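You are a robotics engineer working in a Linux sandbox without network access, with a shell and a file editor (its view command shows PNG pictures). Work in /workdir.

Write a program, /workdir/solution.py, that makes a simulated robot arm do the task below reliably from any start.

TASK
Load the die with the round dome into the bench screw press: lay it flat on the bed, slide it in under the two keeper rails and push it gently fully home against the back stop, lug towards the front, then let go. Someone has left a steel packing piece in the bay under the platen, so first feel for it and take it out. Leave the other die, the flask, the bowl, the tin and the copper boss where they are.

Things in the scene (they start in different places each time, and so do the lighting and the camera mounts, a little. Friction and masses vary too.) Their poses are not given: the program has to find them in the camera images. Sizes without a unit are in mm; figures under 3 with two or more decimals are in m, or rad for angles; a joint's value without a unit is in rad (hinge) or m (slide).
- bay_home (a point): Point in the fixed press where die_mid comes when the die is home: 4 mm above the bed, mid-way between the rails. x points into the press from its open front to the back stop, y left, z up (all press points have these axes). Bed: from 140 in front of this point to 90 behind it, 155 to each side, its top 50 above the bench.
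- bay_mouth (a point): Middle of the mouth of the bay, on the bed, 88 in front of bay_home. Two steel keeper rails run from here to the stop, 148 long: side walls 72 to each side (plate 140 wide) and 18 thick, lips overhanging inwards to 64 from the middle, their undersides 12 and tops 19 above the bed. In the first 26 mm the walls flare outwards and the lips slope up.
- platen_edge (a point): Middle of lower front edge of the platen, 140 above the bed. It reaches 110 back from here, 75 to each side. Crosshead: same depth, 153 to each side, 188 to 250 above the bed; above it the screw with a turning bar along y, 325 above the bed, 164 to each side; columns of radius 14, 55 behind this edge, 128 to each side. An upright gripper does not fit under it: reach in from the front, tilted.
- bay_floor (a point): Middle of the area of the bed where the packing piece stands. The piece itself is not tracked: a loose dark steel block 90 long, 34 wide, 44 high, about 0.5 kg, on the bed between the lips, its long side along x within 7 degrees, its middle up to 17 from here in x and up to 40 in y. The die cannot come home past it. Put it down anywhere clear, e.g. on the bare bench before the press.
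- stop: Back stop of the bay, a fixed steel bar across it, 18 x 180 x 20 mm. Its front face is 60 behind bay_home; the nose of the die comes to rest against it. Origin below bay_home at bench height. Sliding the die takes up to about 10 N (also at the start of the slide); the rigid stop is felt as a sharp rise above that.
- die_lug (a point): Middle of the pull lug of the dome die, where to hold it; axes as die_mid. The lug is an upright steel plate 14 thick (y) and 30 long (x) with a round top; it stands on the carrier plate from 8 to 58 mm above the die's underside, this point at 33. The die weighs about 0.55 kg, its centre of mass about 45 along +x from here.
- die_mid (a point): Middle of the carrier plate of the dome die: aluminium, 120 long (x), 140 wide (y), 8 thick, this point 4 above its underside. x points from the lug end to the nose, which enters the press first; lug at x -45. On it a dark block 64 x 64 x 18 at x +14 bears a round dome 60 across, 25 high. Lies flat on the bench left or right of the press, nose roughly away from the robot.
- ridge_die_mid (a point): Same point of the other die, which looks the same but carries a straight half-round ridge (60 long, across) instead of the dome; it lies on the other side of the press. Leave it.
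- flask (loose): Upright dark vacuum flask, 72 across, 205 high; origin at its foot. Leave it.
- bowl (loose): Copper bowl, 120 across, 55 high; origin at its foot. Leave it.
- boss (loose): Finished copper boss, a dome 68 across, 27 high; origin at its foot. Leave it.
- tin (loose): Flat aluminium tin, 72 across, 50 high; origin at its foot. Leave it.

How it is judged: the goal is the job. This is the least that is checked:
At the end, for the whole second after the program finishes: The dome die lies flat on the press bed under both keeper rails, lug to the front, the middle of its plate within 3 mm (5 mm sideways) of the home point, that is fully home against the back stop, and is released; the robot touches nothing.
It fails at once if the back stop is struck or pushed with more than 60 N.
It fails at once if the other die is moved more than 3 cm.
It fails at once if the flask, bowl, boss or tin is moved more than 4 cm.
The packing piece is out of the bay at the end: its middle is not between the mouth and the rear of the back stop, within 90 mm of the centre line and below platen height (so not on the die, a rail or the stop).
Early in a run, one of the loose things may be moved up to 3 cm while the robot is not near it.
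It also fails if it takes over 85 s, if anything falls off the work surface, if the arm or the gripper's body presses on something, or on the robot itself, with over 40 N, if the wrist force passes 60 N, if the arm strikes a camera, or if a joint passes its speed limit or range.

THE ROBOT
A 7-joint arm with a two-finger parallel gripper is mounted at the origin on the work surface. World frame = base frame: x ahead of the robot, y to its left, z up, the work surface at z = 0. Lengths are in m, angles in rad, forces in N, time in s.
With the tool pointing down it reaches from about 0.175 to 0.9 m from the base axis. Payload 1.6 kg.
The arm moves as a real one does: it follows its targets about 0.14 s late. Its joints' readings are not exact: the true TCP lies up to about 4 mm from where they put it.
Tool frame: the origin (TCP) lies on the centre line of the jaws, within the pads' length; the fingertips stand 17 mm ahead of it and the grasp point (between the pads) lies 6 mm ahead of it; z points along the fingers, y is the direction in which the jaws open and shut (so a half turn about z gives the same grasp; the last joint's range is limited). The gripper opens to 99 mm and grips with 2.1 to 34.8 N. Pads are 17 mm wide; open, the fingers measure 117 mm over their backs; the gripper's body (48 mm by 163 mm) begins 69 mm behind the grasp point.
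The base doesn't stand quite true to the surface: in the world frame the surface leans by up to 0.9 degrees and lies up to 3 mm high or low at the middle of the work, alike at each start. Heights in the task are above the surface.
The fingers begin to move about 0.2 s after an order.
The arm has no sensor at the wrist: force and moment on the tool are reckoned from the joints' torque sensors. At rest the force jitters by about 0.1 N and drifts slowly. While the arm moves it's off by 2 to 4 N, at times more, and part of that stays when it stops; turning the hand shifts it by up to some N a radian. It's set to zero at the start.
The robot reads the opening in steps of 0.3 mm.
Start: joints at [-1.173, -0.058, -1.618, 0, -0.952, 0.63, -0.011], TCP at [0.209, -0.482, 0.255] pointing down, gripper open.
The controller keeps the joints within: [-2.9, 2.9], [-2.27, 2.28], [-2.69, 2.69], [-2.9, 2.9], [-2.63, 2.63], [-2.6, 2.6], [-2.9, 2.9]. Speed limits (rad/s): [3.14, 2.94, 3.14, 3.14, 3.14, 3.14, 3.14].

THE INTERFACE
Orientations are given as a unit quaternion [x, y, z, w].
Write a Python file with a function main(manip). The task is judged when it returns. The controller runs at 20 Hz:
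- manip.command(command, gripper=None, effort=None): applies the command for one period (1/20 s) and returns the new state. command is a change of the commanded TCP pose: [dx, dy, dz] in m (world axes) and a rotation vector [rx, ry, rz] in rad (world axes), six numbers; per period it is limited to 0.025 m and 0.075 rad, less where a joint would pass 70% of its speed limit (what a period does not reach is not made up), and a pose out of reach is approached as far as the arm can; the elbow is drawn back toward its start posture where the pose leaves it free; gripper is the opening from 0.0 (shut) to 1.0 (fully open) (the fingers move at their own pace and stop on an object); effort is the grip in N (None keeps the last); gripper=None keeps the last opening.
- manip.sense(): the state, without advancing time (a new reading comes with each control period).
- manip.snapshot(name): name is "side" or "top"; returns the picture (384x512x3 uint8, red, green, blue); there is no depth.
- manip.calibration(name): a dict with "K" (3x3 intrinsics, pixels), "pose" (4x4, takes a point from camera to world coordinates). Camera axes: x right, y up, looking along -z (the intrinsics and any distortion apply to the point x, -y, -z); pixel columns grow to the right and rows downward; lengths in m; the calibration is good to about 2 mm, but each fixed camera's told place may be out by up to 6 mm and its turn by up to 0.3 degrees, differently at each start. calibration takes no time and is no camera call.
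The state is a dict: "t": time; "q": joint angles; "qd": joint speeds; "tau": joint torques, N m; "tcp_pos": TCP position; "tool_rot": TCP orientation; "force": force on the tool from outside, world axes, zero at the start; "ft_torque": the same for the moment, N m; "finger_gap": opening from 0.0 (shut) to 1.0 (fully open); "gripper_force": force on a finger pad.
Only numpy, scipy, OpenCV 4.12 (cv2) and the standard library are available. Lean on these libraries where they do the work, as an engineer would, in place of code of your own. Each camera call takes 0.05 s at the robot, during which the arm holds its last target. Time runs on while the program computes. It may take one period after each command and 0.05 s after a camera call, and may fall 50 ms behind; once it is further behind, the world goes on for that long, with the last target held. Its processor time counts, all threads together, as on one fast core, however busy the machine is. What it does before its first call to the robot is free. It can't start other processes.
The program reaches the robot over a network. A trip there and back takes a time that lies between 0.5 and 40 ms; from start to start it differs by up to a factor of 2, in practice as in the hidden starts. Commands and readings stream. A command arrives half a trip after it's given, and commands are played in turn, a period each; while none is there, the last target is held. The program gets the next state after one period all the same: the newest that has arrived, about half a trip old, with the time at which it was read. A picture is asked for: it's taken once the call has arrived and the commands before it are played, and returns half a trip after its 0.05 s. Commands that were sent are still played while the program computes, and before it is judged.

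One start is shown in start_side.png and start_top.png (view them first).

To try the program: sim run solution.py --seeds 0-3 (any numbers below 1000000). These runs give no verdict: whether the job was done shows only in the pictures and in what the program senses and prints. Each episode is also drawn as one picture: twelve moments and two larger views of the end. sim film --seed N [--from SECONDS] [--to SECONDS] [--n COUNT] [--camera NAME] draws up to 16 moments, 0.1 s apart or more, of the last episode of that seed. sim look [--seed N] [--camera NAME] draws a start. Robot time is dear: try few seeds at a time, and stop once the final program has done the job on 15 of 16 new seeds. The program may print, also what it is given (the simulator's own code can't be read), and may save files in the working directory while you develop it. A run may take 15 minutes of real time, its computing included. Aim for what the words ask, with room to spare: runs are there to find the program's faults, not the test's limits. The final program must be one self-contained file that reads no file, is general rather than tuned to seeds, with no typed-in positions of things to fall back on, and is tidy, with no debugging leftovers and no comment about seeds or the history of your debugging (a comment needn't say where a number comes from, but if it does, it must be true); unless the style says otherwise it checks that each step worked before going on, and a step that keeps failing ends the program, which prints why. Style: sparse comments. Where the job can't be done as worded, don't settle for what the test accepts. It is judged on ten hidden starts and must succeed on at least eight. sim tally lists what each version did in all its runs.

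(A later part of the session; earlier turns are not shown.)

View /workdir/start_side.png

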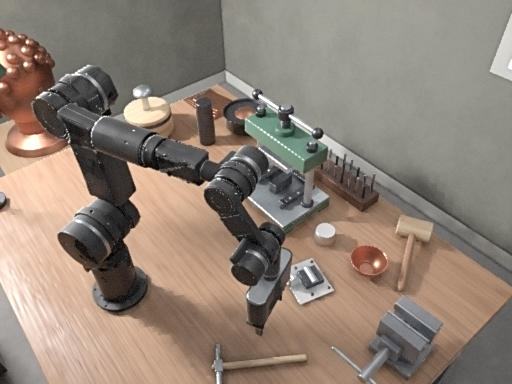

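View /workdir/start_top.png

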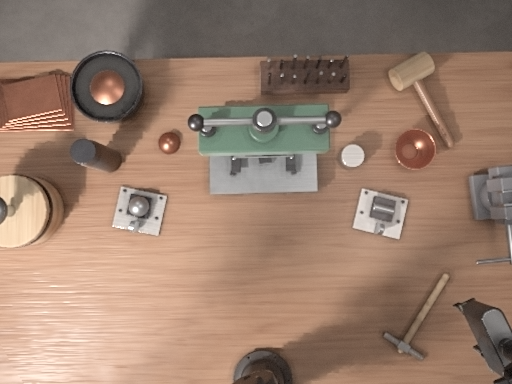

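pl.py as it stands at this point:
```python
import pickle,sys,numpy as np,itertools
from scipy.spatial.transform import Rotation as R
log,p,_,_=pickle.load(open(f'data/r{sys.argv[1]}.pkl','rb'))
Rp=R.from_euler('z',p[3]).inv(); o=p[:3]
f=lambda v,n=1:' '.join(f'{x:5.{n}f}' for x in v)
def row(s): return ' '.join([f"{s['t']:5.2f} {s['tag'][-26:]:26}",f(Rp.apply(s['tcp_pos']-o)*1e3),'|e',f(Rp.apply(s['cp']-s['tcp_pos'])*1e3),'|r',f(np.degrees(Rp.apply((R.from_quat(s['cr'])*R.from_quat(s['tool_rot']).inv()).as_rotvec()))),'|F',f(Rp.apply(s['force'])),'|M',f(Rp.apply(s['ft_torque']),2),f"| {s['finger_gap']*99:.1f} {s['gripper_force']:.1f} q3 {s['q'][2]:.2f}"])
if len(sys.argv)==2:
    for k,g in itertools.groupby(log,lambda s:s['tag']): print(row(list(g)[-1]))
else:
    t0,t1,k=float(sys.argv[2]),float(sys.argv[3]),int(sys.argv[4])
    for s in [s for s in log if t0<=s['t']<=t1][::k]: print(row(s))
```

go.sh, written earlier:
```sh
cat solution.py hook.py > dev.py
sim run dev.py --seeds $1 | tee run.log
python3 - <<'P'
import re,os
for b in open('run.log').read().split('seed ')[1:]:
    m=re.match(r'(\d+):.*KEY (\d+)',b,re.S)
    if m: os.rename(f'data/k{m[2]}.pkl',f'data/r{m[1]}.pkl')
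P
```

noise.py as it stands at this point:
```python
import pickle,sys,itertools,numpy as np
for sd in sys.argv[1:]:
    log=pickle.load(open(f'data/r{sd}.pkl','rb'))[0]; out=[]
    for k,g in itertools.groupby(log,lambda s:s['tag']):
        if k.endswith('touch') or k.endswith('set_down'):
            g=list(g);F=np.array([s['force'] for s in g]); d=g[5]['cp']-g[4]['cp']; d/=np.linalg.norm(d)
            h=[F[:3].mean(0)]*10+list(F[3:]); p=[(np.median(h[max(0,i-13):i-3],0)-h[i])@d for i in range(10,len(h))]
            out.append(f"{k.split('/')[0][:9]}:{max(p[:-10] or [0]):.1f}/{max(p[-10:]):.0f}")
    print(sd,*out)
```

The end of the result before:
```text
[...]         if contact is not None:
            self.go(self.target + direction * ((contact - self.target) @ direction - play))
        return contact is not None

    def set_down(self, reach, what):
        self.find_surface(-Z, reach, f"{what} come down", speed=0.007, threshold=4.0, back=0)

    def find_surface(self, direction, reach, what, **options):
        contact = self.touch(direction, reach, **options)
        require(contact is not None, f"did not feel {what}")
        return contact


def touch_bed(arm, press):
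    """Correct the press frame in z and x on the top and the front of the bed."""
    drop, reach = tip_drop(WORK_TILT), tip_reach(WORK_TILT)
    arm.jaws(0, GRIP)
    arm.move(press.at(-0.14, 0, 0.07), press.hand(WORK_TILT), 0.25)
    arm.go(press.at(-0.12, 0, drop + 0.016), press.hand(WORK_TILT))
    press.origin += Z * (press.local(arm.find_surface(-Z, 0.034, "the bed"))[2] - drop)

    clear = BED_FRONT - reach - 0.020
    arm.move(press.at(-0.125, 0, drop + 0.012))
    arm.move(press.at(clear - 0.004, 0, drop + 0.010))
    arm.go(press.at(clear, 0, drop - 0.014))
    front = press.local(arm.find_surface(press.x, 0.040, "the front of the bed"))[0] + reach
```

```bash
cd /workdir; python3 - <<'E'
h=open('hook.py').read()
h=h.replace("    Arm.set_down=set_down\n","""    ti=TopView.__init__
    def tinit(s,m): ti(s,m); shots.append(s.grey)
    TopView.__init__=tinit
""")
open('hook.py','w').write(h)
E
bash go.sh 204-211 | grep -v -e drawn -e printed; python3 end.py 204 205 206 207 208 209 210 211; python3 noise.py 204 205 206 207 208 209 210 211
python3 - <<'E'
import pickle,numpy as np,cv2
T=[]
for sd in range(204,212):
    _,_,d,sh=pickle.load(open(f'data/r{sd}.pkl','rb'))
    e=np.mean(d['top'][0],0).mean(2); T.append(np.dstack([sh[0],sh[0],e])[50:300].astype(np.uint8))
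cv2.imwrite('diff.png',np.vstack([np.hstack(T[i:i+2]) for i in range(0,8,2)]))
E
```

View /workdir/end.png

View /workdir/diff.png

```text
seed 204: ran (67.85 s, 0.25 s of it while the program computed)
  peaks (forces smoothed over 0.04 s; joint_speed as a share of its limit): {'wrist_N': 24.71, 'joint_speed': 0.5}
    The dome die is home and the packing piece is on the bench.
    KEY 465233 offset [-3.6  7.2  2.5] seen [ 0.661  0.021 -0.08 ] [(array([0.5141, 0.3373, 0.0011]), np.float64(-0.27))]
seed 205: ran (68.01 s, 0.08 s of it while the program computed)
  peaks (forces smoothed over 0.04 s; joint_speed as a share of its limit): {'wrist_N': 23.4, 'joint_speed': 0.44}
    The dome die is home and the packing piece is on the bench.
    KEY 491344 offset [-1.2 -0.8  3. ] seen [ 0.678 -0.017 -0.092] [(array([0.4553, 0.3892, 0.0011]), np.float64(0.07))]
seed 206: ran (67.39 s)
  peaks (forces smoothed over 0.04 s; joint_speed as a share of its limit): {'wrist_N': 27.65, 'joint_speed': 0.56}
    The dome die is home and the packing piece is on the bench.
    KEY 474761 offset [0.7 1.6 2.9] seen [ 0.674 -0.007 -0.05 ] [(array([0.4978, 0.3676, 0.0014]), np.float64(0.28))]
seed 207: ran (67.26 s, 0.27 s of it while the program computed)
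  peaks (forces smoothed over 0.04 s; joint_speed as a share of its limit): {'wrist_N': 26.87, 'joint_speed': 0.49}
    The dome die is home and the packing piece is on the bench.
    KEY 493145 offset [7.3 3.1 3. ] seen [0.637 0.    0.028] [(array([0.4864, 0.3588, 0.0014]), np.float64(0.05))]
seed 208: ran (64.85 s, 0.05 s of it while the program computed)
  peaks (forces smoothed over 0.04 s; joint_speed as a share of its limit): {'wrist_N': 25.08, 'joint_speed': 0.54}
    The dome die is home and the packing piece is on the bench.
    KEY 498942 offset [0.7 4.3 2.9] seen [0.678 0.014 0.012] [(array([ 0.4529, -0.3791,  0.0056]), np.float64(0.25))]
seed 209: ran (66.28 s, 0.12 s of it while the program computed)
  peaks (forces smoothed over 0.04 s; joint_speed as a share of its limit): {'wrist_N': 23.27, 'joint_speed': 0.7}
    The dome die is home and the packing piece is on the bench.
    KEY 461741 offset [ 0.4 10.6  2.6] seen [ 0.645 -0.001 -0.148] [(array([ 0.4279, -0.3389,  0.0052]), np.float64(0.26))]
seed 210: ran (65.16 s, 0.12 s of it while the program computed)
  peaks (forces smoothed over 0.04 s; joint_speed as a share of its limit): {'wrist_N': 24.6, 'joint_speed': 0.58}
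    The dome die is home and the packing piece is on the bench.
    KEY 497714 offset [ 0.8 13.2  2.9] seen [0.666 0.005 0.036] [(array([ 0.4944, -0.2948,  0.0049]), np.float64(0.26))]
seed 211: ran (66.21 s, 0.15 s of it while the program computed)
  peaks (forces smoothed over 0.04 s; joint_speed as a share of its limit): {'wrist_N': 24.1, 'joint_speed': 0.62}
    The dome die is home and the packing piece is on the bench.
    KEY 479753 offset [7.  5.2 3. ] seen [ 0.646 -0.012  0.042] [(array([0.4562, 0.3685, 0.0014]), np.float64(-0.21))]
8 run
204 start [-202.4   -0.5   38.6] stop [-47.   -0.3  38.5] slideF min [-2.7 -1.3 -0.9] max [0.4 1.9 4.9] gaps [33.9, 33.9, 13.8] q3 -2.53 probes 2
205 start [-202.3   -0.5   38.4] stop [-46.6  -0.3  38.3] slideF min [-4.  -2.7 -2.5] max [0.  0.3 1.1] gaps [33.9, 33.9, 13.8] q3 -2.47 probes 2
206 start [-202.3   -0.4   38.7] stop [-47.7  -0.3  38.6] slideF min [-3.7 -1.8 -2.1] max [0.  1.  2.4] gaps [34.2, 34.2, 13.8] q3 -2.45 probes 2
207 start [-202.    -0.4   38.5] stop [-46.2  -0.1  38.5] slideF min [-3.2 -0.8 -3.6] max [1.  3.1 2.1] gaps [33.9, 33.9, 13.8] q3 -2.52 probes 1
208 start [-202.2   -0.4   38.6] stop [-51.7  -0.4  38.5] slideF min [-3.7 -1.7 -2.3] max [0.  1.5 3.3] gaps [34.5, 34.5, 13.8] q3 -2.41 probes 1
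209 start [-202.1    0.3   37.4] stop [-50.   -0.1  37.6] slideF min [-4.3 -2.4 -4. ] max [0.  1.3 7. ] gaps [33.6, 33.6, 13.8] q3 -2.54 probes 1
210 start [-202.2   -0.4   38.5] stop [-50.2  -0.3  38.5] slideF min [-3.  -1.2 -3.2] max [0.  1.5 2.5] gaps [33.6, 33.6, 13.8] q3 -2.46 probes 1
211 start [-202.4   -0.3   38.8] stop [-45.   -0.2  38.6] slideF min [-3.5 -1.1 -1.6] max [0.3 2.8 2.4] gaps [33.6, 33.6, 13.8] q3 -2.52 probes 1
204 touch_bed:1.9/16 touch_bed:0.4/12 grasp_pie:1.2/5 grasp_pie:1.0/1 grasp_pie:1.8/3 touch_rai:1.2/5 touch_rai:0.6/8 grasp_die:0.6/9 grasp_die:1.1/2
205 touch_bed:0.1/13 touch_bed:1.1/9 grasp_pie:-0.2/7 grasp_pie:1.3/1 grasp_pie:2.1/2 touch_rai:0.7/6 touch_rai:0.5/6 grasp_die:0.6/12 grasp_die:1.0/2
206 touch_bed:1.7/13 touch_bed:0.9/8 grasp_pie:0.6/5 grasp_pie:1.6/0 grasp_pie:2.5/-0 touch_rai:2.2/5 touch_rai:1.4/7 grasp_die:0.4/10 grasp_die:1.3/1
207 touch_bed:1.0/12 touch_bed:1.3/5 grasp_pie:1.2/1 grasp_pie:1.0/1 touch_rai:1.4/5 touch_rai:1.1/6 grasp_die:1.3/10 grasp_die:0.8/2
208 touch_bed:1.7/12 touch_bed:1.0/9 grasp_pie:1.2/1 grasp_pie:1.2/1 touch_rai:1.9/7 touch_rai:1.6/6 grasp_die:1.0/8 grasp_die:0.9/2
209 touch_bed:2.4/17 touch_bed:0.7/10 grasp_pie:1.7/0 grasp_pie:1.0/1 touch_rai:1.2/5 touch_rai:1.0/7 grasp_die:0.8/12 grasp_die:0.7/1
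210 touch_bed:0.8/13 touch_bed:1.2/8 grasp_pie:1.6/0 grasp_pie:1.0/2 touch_rai:1.7/4 touch_rai:0.9/7 grasp_die:0.3/7 grasp_die:1.7/1
211 touch_bed:0.8/14 touch_bed:1.2/8 grasp_pie:1.0/1 grasp_pie:0.5/2 touch_rai:1.3/7 touch_rai:2.0/5 grasp_die:0.5/7 grasp_die:1.3/1
```

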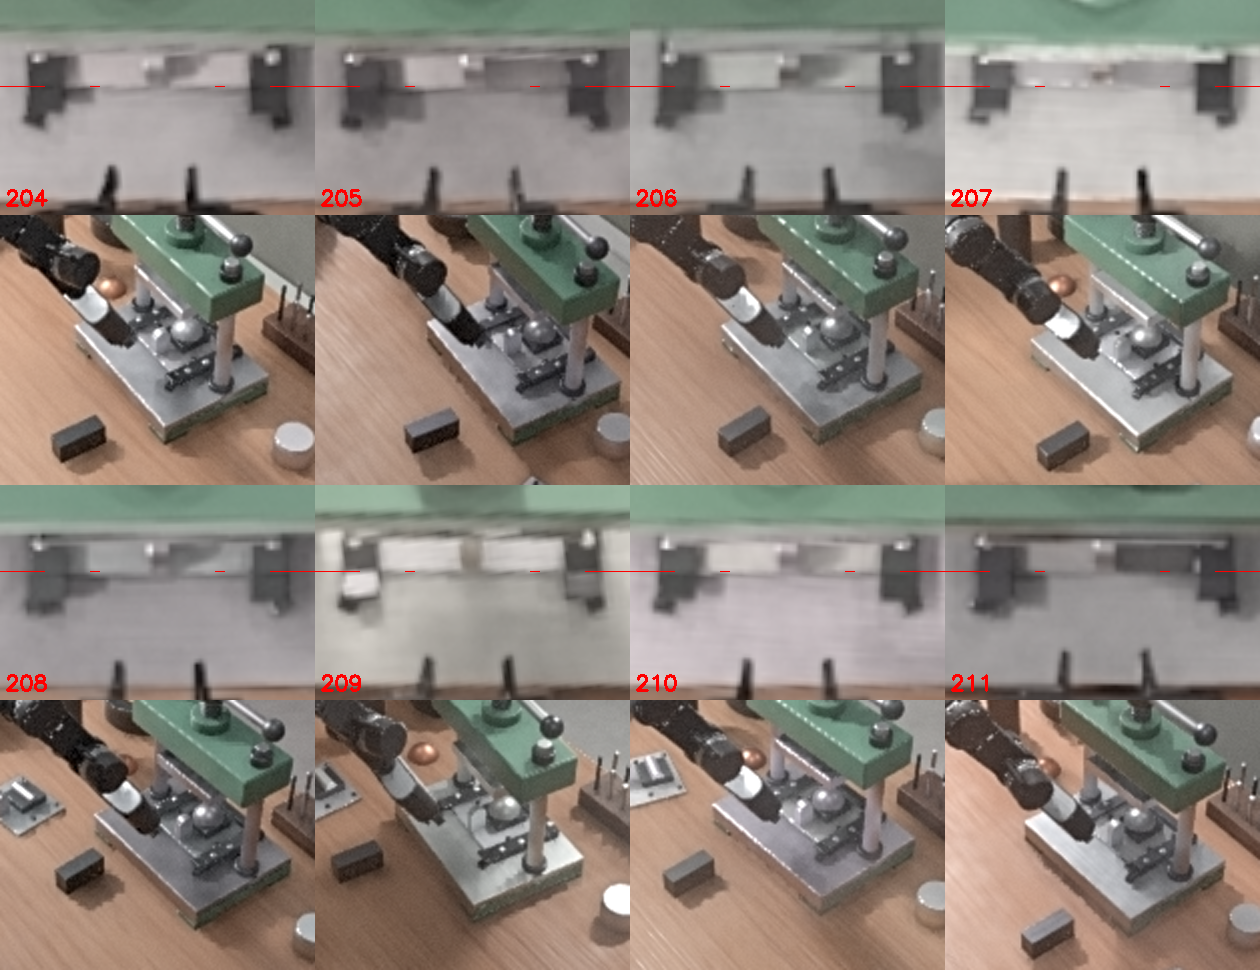

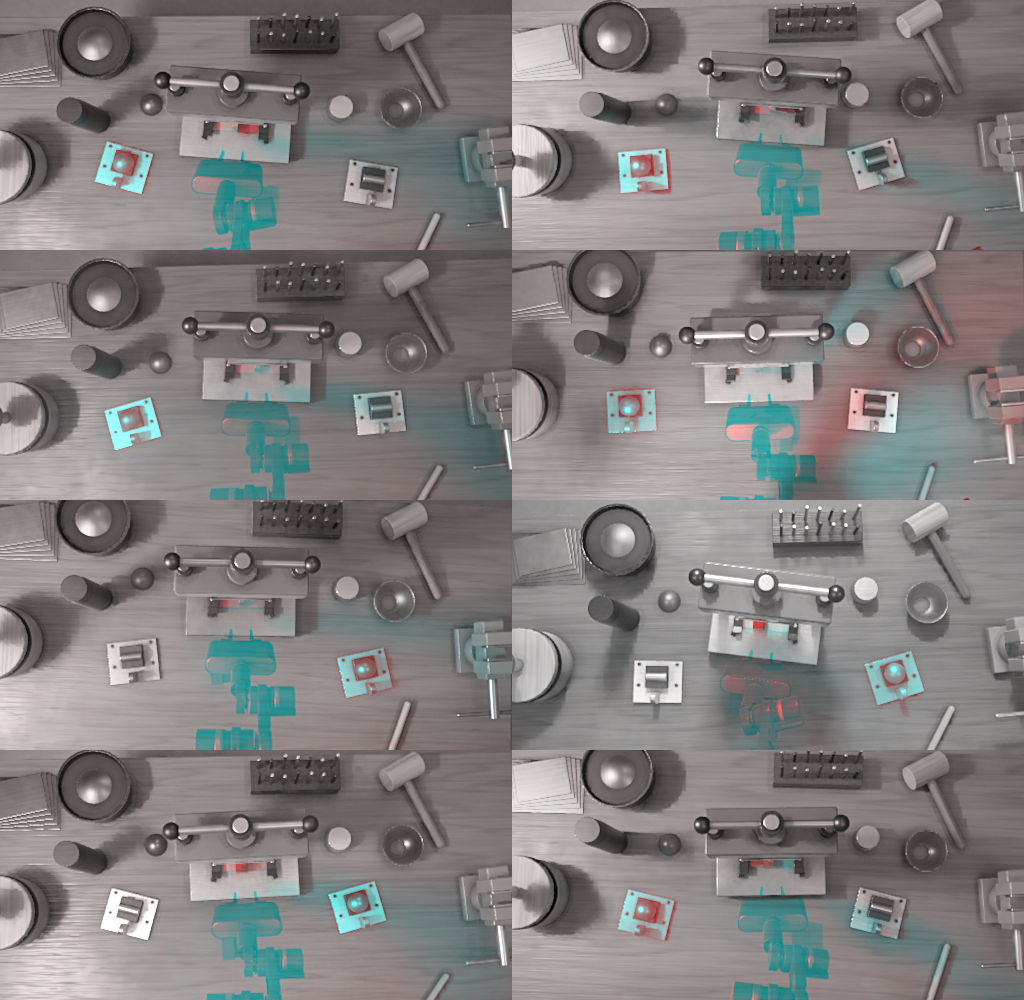

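```bash
cd /workdir; python3 - <<'E'
import pickle,numpy as np
for sd in (209,211):
    log=pickle.load(open(f'data/r{sd}.pkl','rb'))[0]
    for s in log:
        if abs(s['qd']).max()>1.85: print(sd,round(s['t'],2),s['tag'],s['q'].round(2),s['qd'].round(1),(1e3*(s['cp']-s['tcp_pos'])).round(1))
E
python3 pl.py 209 | sed -n 10,32p | cut -c1-100
sim run solution.py --seeds 212-215; sim tally; python3 - <<'E'
import cv2,glob,numpy as np
I=[cv2.imread(glob.glob(f'pics/film_*_{s}.png')[0])[675:] for s in range(212,216)]
cv2.imwrite('last.png',np.vstack(I))
E
```

View /workdir/last.png

```text
209 39.63 grasp_die/move [-0.06 -0.61 -2.37 -0.01 -0.85  0.02  0.02] [-1.3 -0.2 -0.1  1.  -0.1 -0.  -2. ] [-14.8 -53.1  -0.3]
209 39.68 grasp_die/move [-0.13 -0.63 -2.38  0.04 -0.85  0.02 -0.08] [-1.4 -0.2 -0.1  1.  -0.1  0.  -2.1] [-16.  -56.8  -0.6]
209 39.73 grasp_die/move [-0.2  -0.63 -2.38  0.09 -0.86  0.02 -0.19] [-1.4 -0.1 -0.1  1.1 -0.1  0.1 -2.1] [-17.3 -60.5  -1. ]
209 39.78 grasp_die/move [-0.27 -0.64 -2.39  0.14 -0.86  0.03 -0.29] [-1.4 -0.1 -0.1  1.  -0.   0.2 -2.2] [-18.4 -64.2  -1.2]
209 39.83 grasp_die/move [-0.34 -0.64 -2.39  0.2  -0.86  0.05 -0.4 ] [-1.5  0.  -0.   1.  -0.   0.3 -2.2] [-19.5 -67.7  -1.4]
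209 39.88 grasp_die/move [-0.42 -0.64 -2.39  0.25 -0.86  0.06 -0.51] [-1.5  0.1  0.   1.   0.   0.4 -2.2] [-20.3 -71.   -1.6]
209 39.93 grasp_die/move [-0.49 -0.63 -2.39  0.3  -0.86  0.09 -0.62] [-1.5  0.2  0.   0.9  0.1  0.5 -2.2] [-20.7 -73.6  -1.4]
209 39.98 grasp_die/move [-0.56 -0.62 -2.38  0.34 -0.85  0.11 -0.73] [-1.5  0.3  0.1  0.9  0.1  0.5 -2.2] [-21.  -75.   -1.3]
209 40.03 grasp_die/move [-0.64 -0.6  -2.38  0.38 -0.85  0.14 -0.83] [-1.4  0.4  0.2  0.8  0.2  0.6 -2.1] [-21.1 -75.1  -1.4]
209 40.08 grasp_die/move [-0.71 -0.58 -2.37  0.42 -0.84  0.17 -0.93] [-1.3  0.6  0.3  0.7  0.2  0.6 -1.9] [-21.  -74.1  -1.5]
211 39.26 grasp_die/move [ 0.29 -0.57 -2.35 -0.2  -0.82  0.05  0.4 ] [ 1.3  0.1 -0.  -0.9  0.   0.3  1.9] [-13.2  58.3  -1. ]
211 39.31 grasp_die/move [ 0.36 -0.57 -2.35 -0.25 -0.81  0.07  0.5 ] [ 1.4  0.1  0.  -0.9  0.1  0.3  1.9] [-13.7  60.5  -1.2]
211 39.36 grasp_die/move [ 0.43 -0.56 -2.35 -0.29 -0.81  0.09  0.6 ] [ 1.4  0.2  0.1 -0.9  0.1  0.4  1.9] [-14.   62.1  -1.2]
211 39.41 grasp_die/move [ 0.49 -0.54 -2.35 -0.33 -0.8   0.11  0.69] [ 1.3  0.3  0.1 -0.8  0.1  0.4  1.9] [-14.2  63.2  -1.2]
10.21 touch_bed/move             -162.7 -10.3  51.0 |e  -1.1  -0.2   9.0 |r  -0.1   0.3  -0.0 |F   0
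10.26 grasp_piece/jaws           -162.4 -10.3  56.0 |e  -1.5  -0.2   4.0 |r  -0.1   0.4  -0.0 |F  -1
10.86 grasp_piece/move           -120.9  -2.8  65.6 |e  10.9   7.2   2.1 |r   0.3  -3.9   0.4 |F  -0
11.76 grasp_piece/go/move        -33.0  12.6  66.0 |e   9.0   1.9   1.7 |r   0.1  -0.2   0.1 |F  -1.
12.11 grasp_piece/go/wait        -24.0  14.2  68.5 |e   0.0   0.2  -0.8 |r  -0.0   0.1  -0.0 |F  -0.
12.26 asp_piece/touch/mean_force -23.7  13.9  69.1 |e  -0.3   0.6  -1.4 |r  -0.0   0.2   0.0 |F  -0.
14.06 grasp_piece/touch          -24.0  14.4  43.1 |e   0.0   0.0  -0.4 |r   0.0   0.0  -0.0 |F  -0.
15.76 sp_piece/centre_jaws/touch -23.8 -15.2  43.4 |e  -0.2   3.8  -0.7 |r   0.0   0.1   0.2 |F   0.
16.61 grasp_piece/centre_jaws/go -24.0  18.5  43.0 |e  -0.0   0.7  -0.3 |r   0.0   0.0   0.0 |F  -0.
16.66 grasp_piece/grasp/jaws     -23.9  18.3  43.1 |e  -0.1   0.8  -0.4 |r   0.0   0.0   0.1 |F  -0.
17.41 grasp_piece/grasp/wait     -23.9  18.4  43.1 |e  -0.1   0.7  -0.4 |r   0.0   0.0   0.0 |F  -0.
18.26 remove_piece/move          -42.2   8.2  47.9 |e  -6.8  -3.9  -0.2 |r   0.0   0.0   0.0 |F  -1.
18.86 remove_piece/go/move       -93.3  -8.9  47.9 |e -11.7  -1.6  -0.2 |r   0.0   0.0   0.1 |F  -0.
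19.21 remove_piece/go/wait       -104.4 -11.0  47.9 |e  -0.6   0.5  -0.3 |r   0.0   0.0   0.0 |F   0
20.66 iece/set_down/find_surface -104.2 -10.4  43.2 |e  -0.8  -0.2  -0.0 |r  -0.0   0.2  -0.1 |F   1
20.71 remove_piece/release/jaws  -104.5 -10.7  43.2 |e  -0.5   0.2  -0.0 |r  -0.1   0.1  -0.0 |F   0
21.21 remove_piece/release/wait  -104.8 -11.0  43.6 |e  -0.2   0.5  -0.4 |r   0.0   0.1   0.0 |F   0
22.26 remove_piece/go/move       -87.7 -10.4  35.3 |e  -0.3  -0.1  -0.9 |r   0.0   3.0   0.1 |F  -0.
22.61 remove_piece/go/wait       -88.2 -10.5  35.4 |e   0.2  -0.0  -1.0 |r   0.0   0.1  -0.0 |F  -0.
22.66 remove_piece/grasp/jaws    -87.9 -10.5  35.9 |e  -0.1  -0.1  -1.5 |r  -0.0   0.2  -0.0 |F  -0.
23.41 remove_piece/grasp/wait    -87.8 -10.8  35.3 |e  -0.2   0.3  -0.9 |r   0.0   0.1  -0.0 |F  -3.
24.81 remove_piece/move          -234.9  52.8  60.6 |e -15.1   6.7  -1.2 |r  -0.1   0.0  -0.1 |F  -1
25.46 remove_piece/go/move       -251.0  58.1   4.8 |e   1.0   1.3 -10.4 |r   0.1  -0.2   0.1 |F  -0
seed 212: ran (66.1 s, 0.16 s of it while the program computed)
  peaks (forces smoothed over 0.04 s; joint_speed as a share of its limit): {'wrist_N': 28.1, 'joint_speed': 0.53}
  printed:
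    The dome die is home and the packing piece is on the bench.
seed 213: ran (64.48 s, 0.19 s of it while the program computed)
  peaks (forces smoothed over 0.04 s; joint_speed as a share of its limit): {'wrist_N': 25.76, 'joint_speed': 0.41}
  printed:
    The dome die is home and the packing piece is on the bench.
seed 214: ran (66.63 s, 0.18 s of it while the program computed)
  peaks (forces smoothed over 0.04 s; joint_speed as a share of its limit): {'wrist_N': 22.23, 'joint_speed': 0.69}
  printed:
    The dome die is home and the packing piece is on the bench.
seed 215: ran (65.01 s, 0.17 s of it while the program computed)
  peaks (forces smoothed over 0.04 s; joint_speed as a share of its limit): {'wrist_N': 22.91, 'joint_speed': 0.59}
  printed:
    The dome die is home and the packing piece is on the bench.
seed 212 drawn, picture: /workdir/pics/film_44_212.png
seed 213 drawn, picture: /workdir/pics/film_44_213.png
seed 214 drawn, picture: /workdir/pics/film_44_214.png
seed 215 drawn, picture: /workdir/pics/film_44_215.png
4 run
version 1, grab.py: 1 runs, on seeds 0; peak wrist force 0 N, highest fall 0 mm
version 2, grab.py: 16 runs, on seeds 0-15; peak wrist force 0 N, highest fall 0 mm
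version 3, exp1.py: 1 runs, on seeds 0; peak wrist force 21 N, highest fall 0 mm
version 4, dev.py: 1 runs, on seeds 0; peak wrist force 25 N, highest fall 0 mm
version 5, dev.py: 1 runs, on seeds 0; peak wrist force 17 N, highest fall 0 mm
version 6, dev.py: 4 runs, on seeds 0-3; peak wrist force 25 N, highest fall 0 mm
version 7, dev.py: 4 runs, on seeds 100-103; peak wrist force 25 N, highest fall 0 mm
version 8, dev.py: 4 runs, on seeds 200-203; peak wrist force 27 N, highest fall 0 mm
version 9, dev.py: 8 runs, on seeds 204-211; peak wrist force 28 N, highest fall 0 mm
version 10, solution.py as it stands: 4 runs, on seeds 212-215; peak wrist force 28 N, highest fall 0 mm
```

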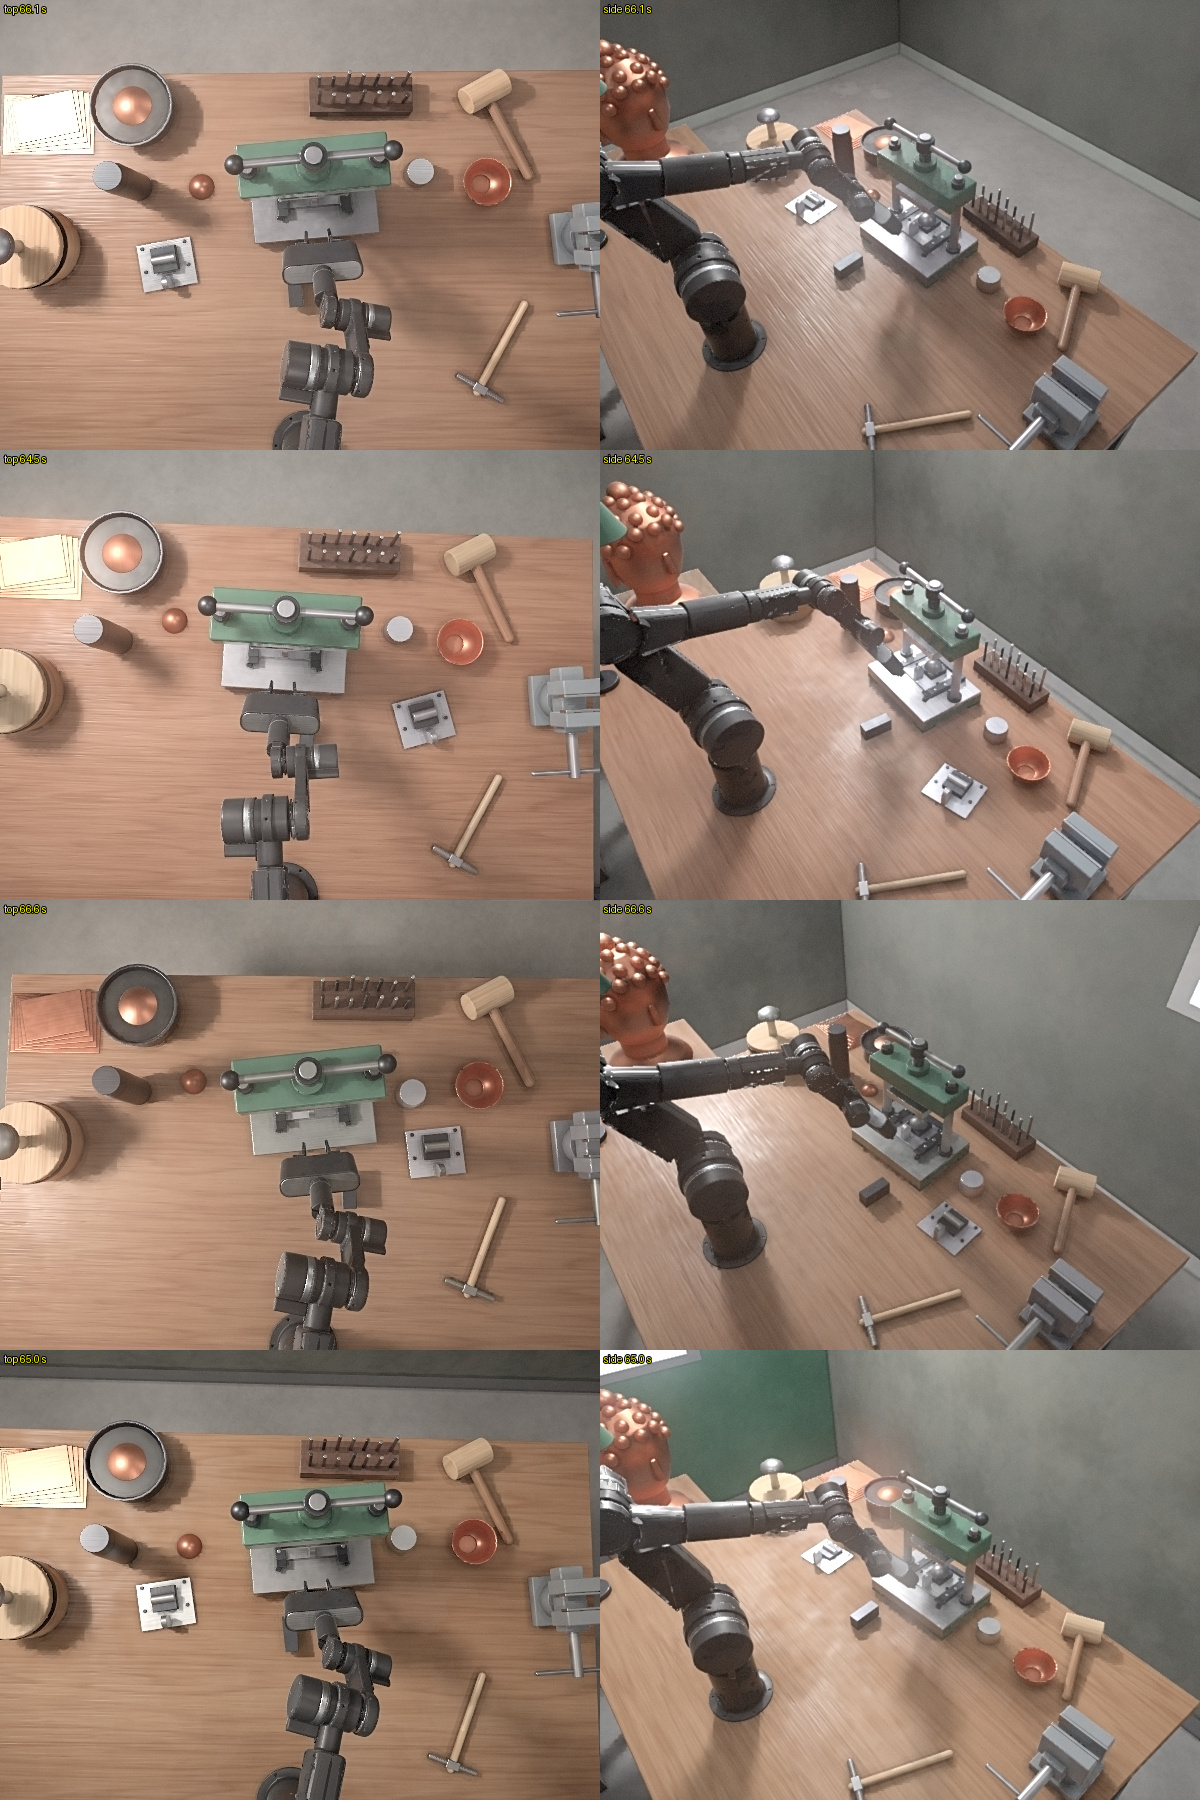

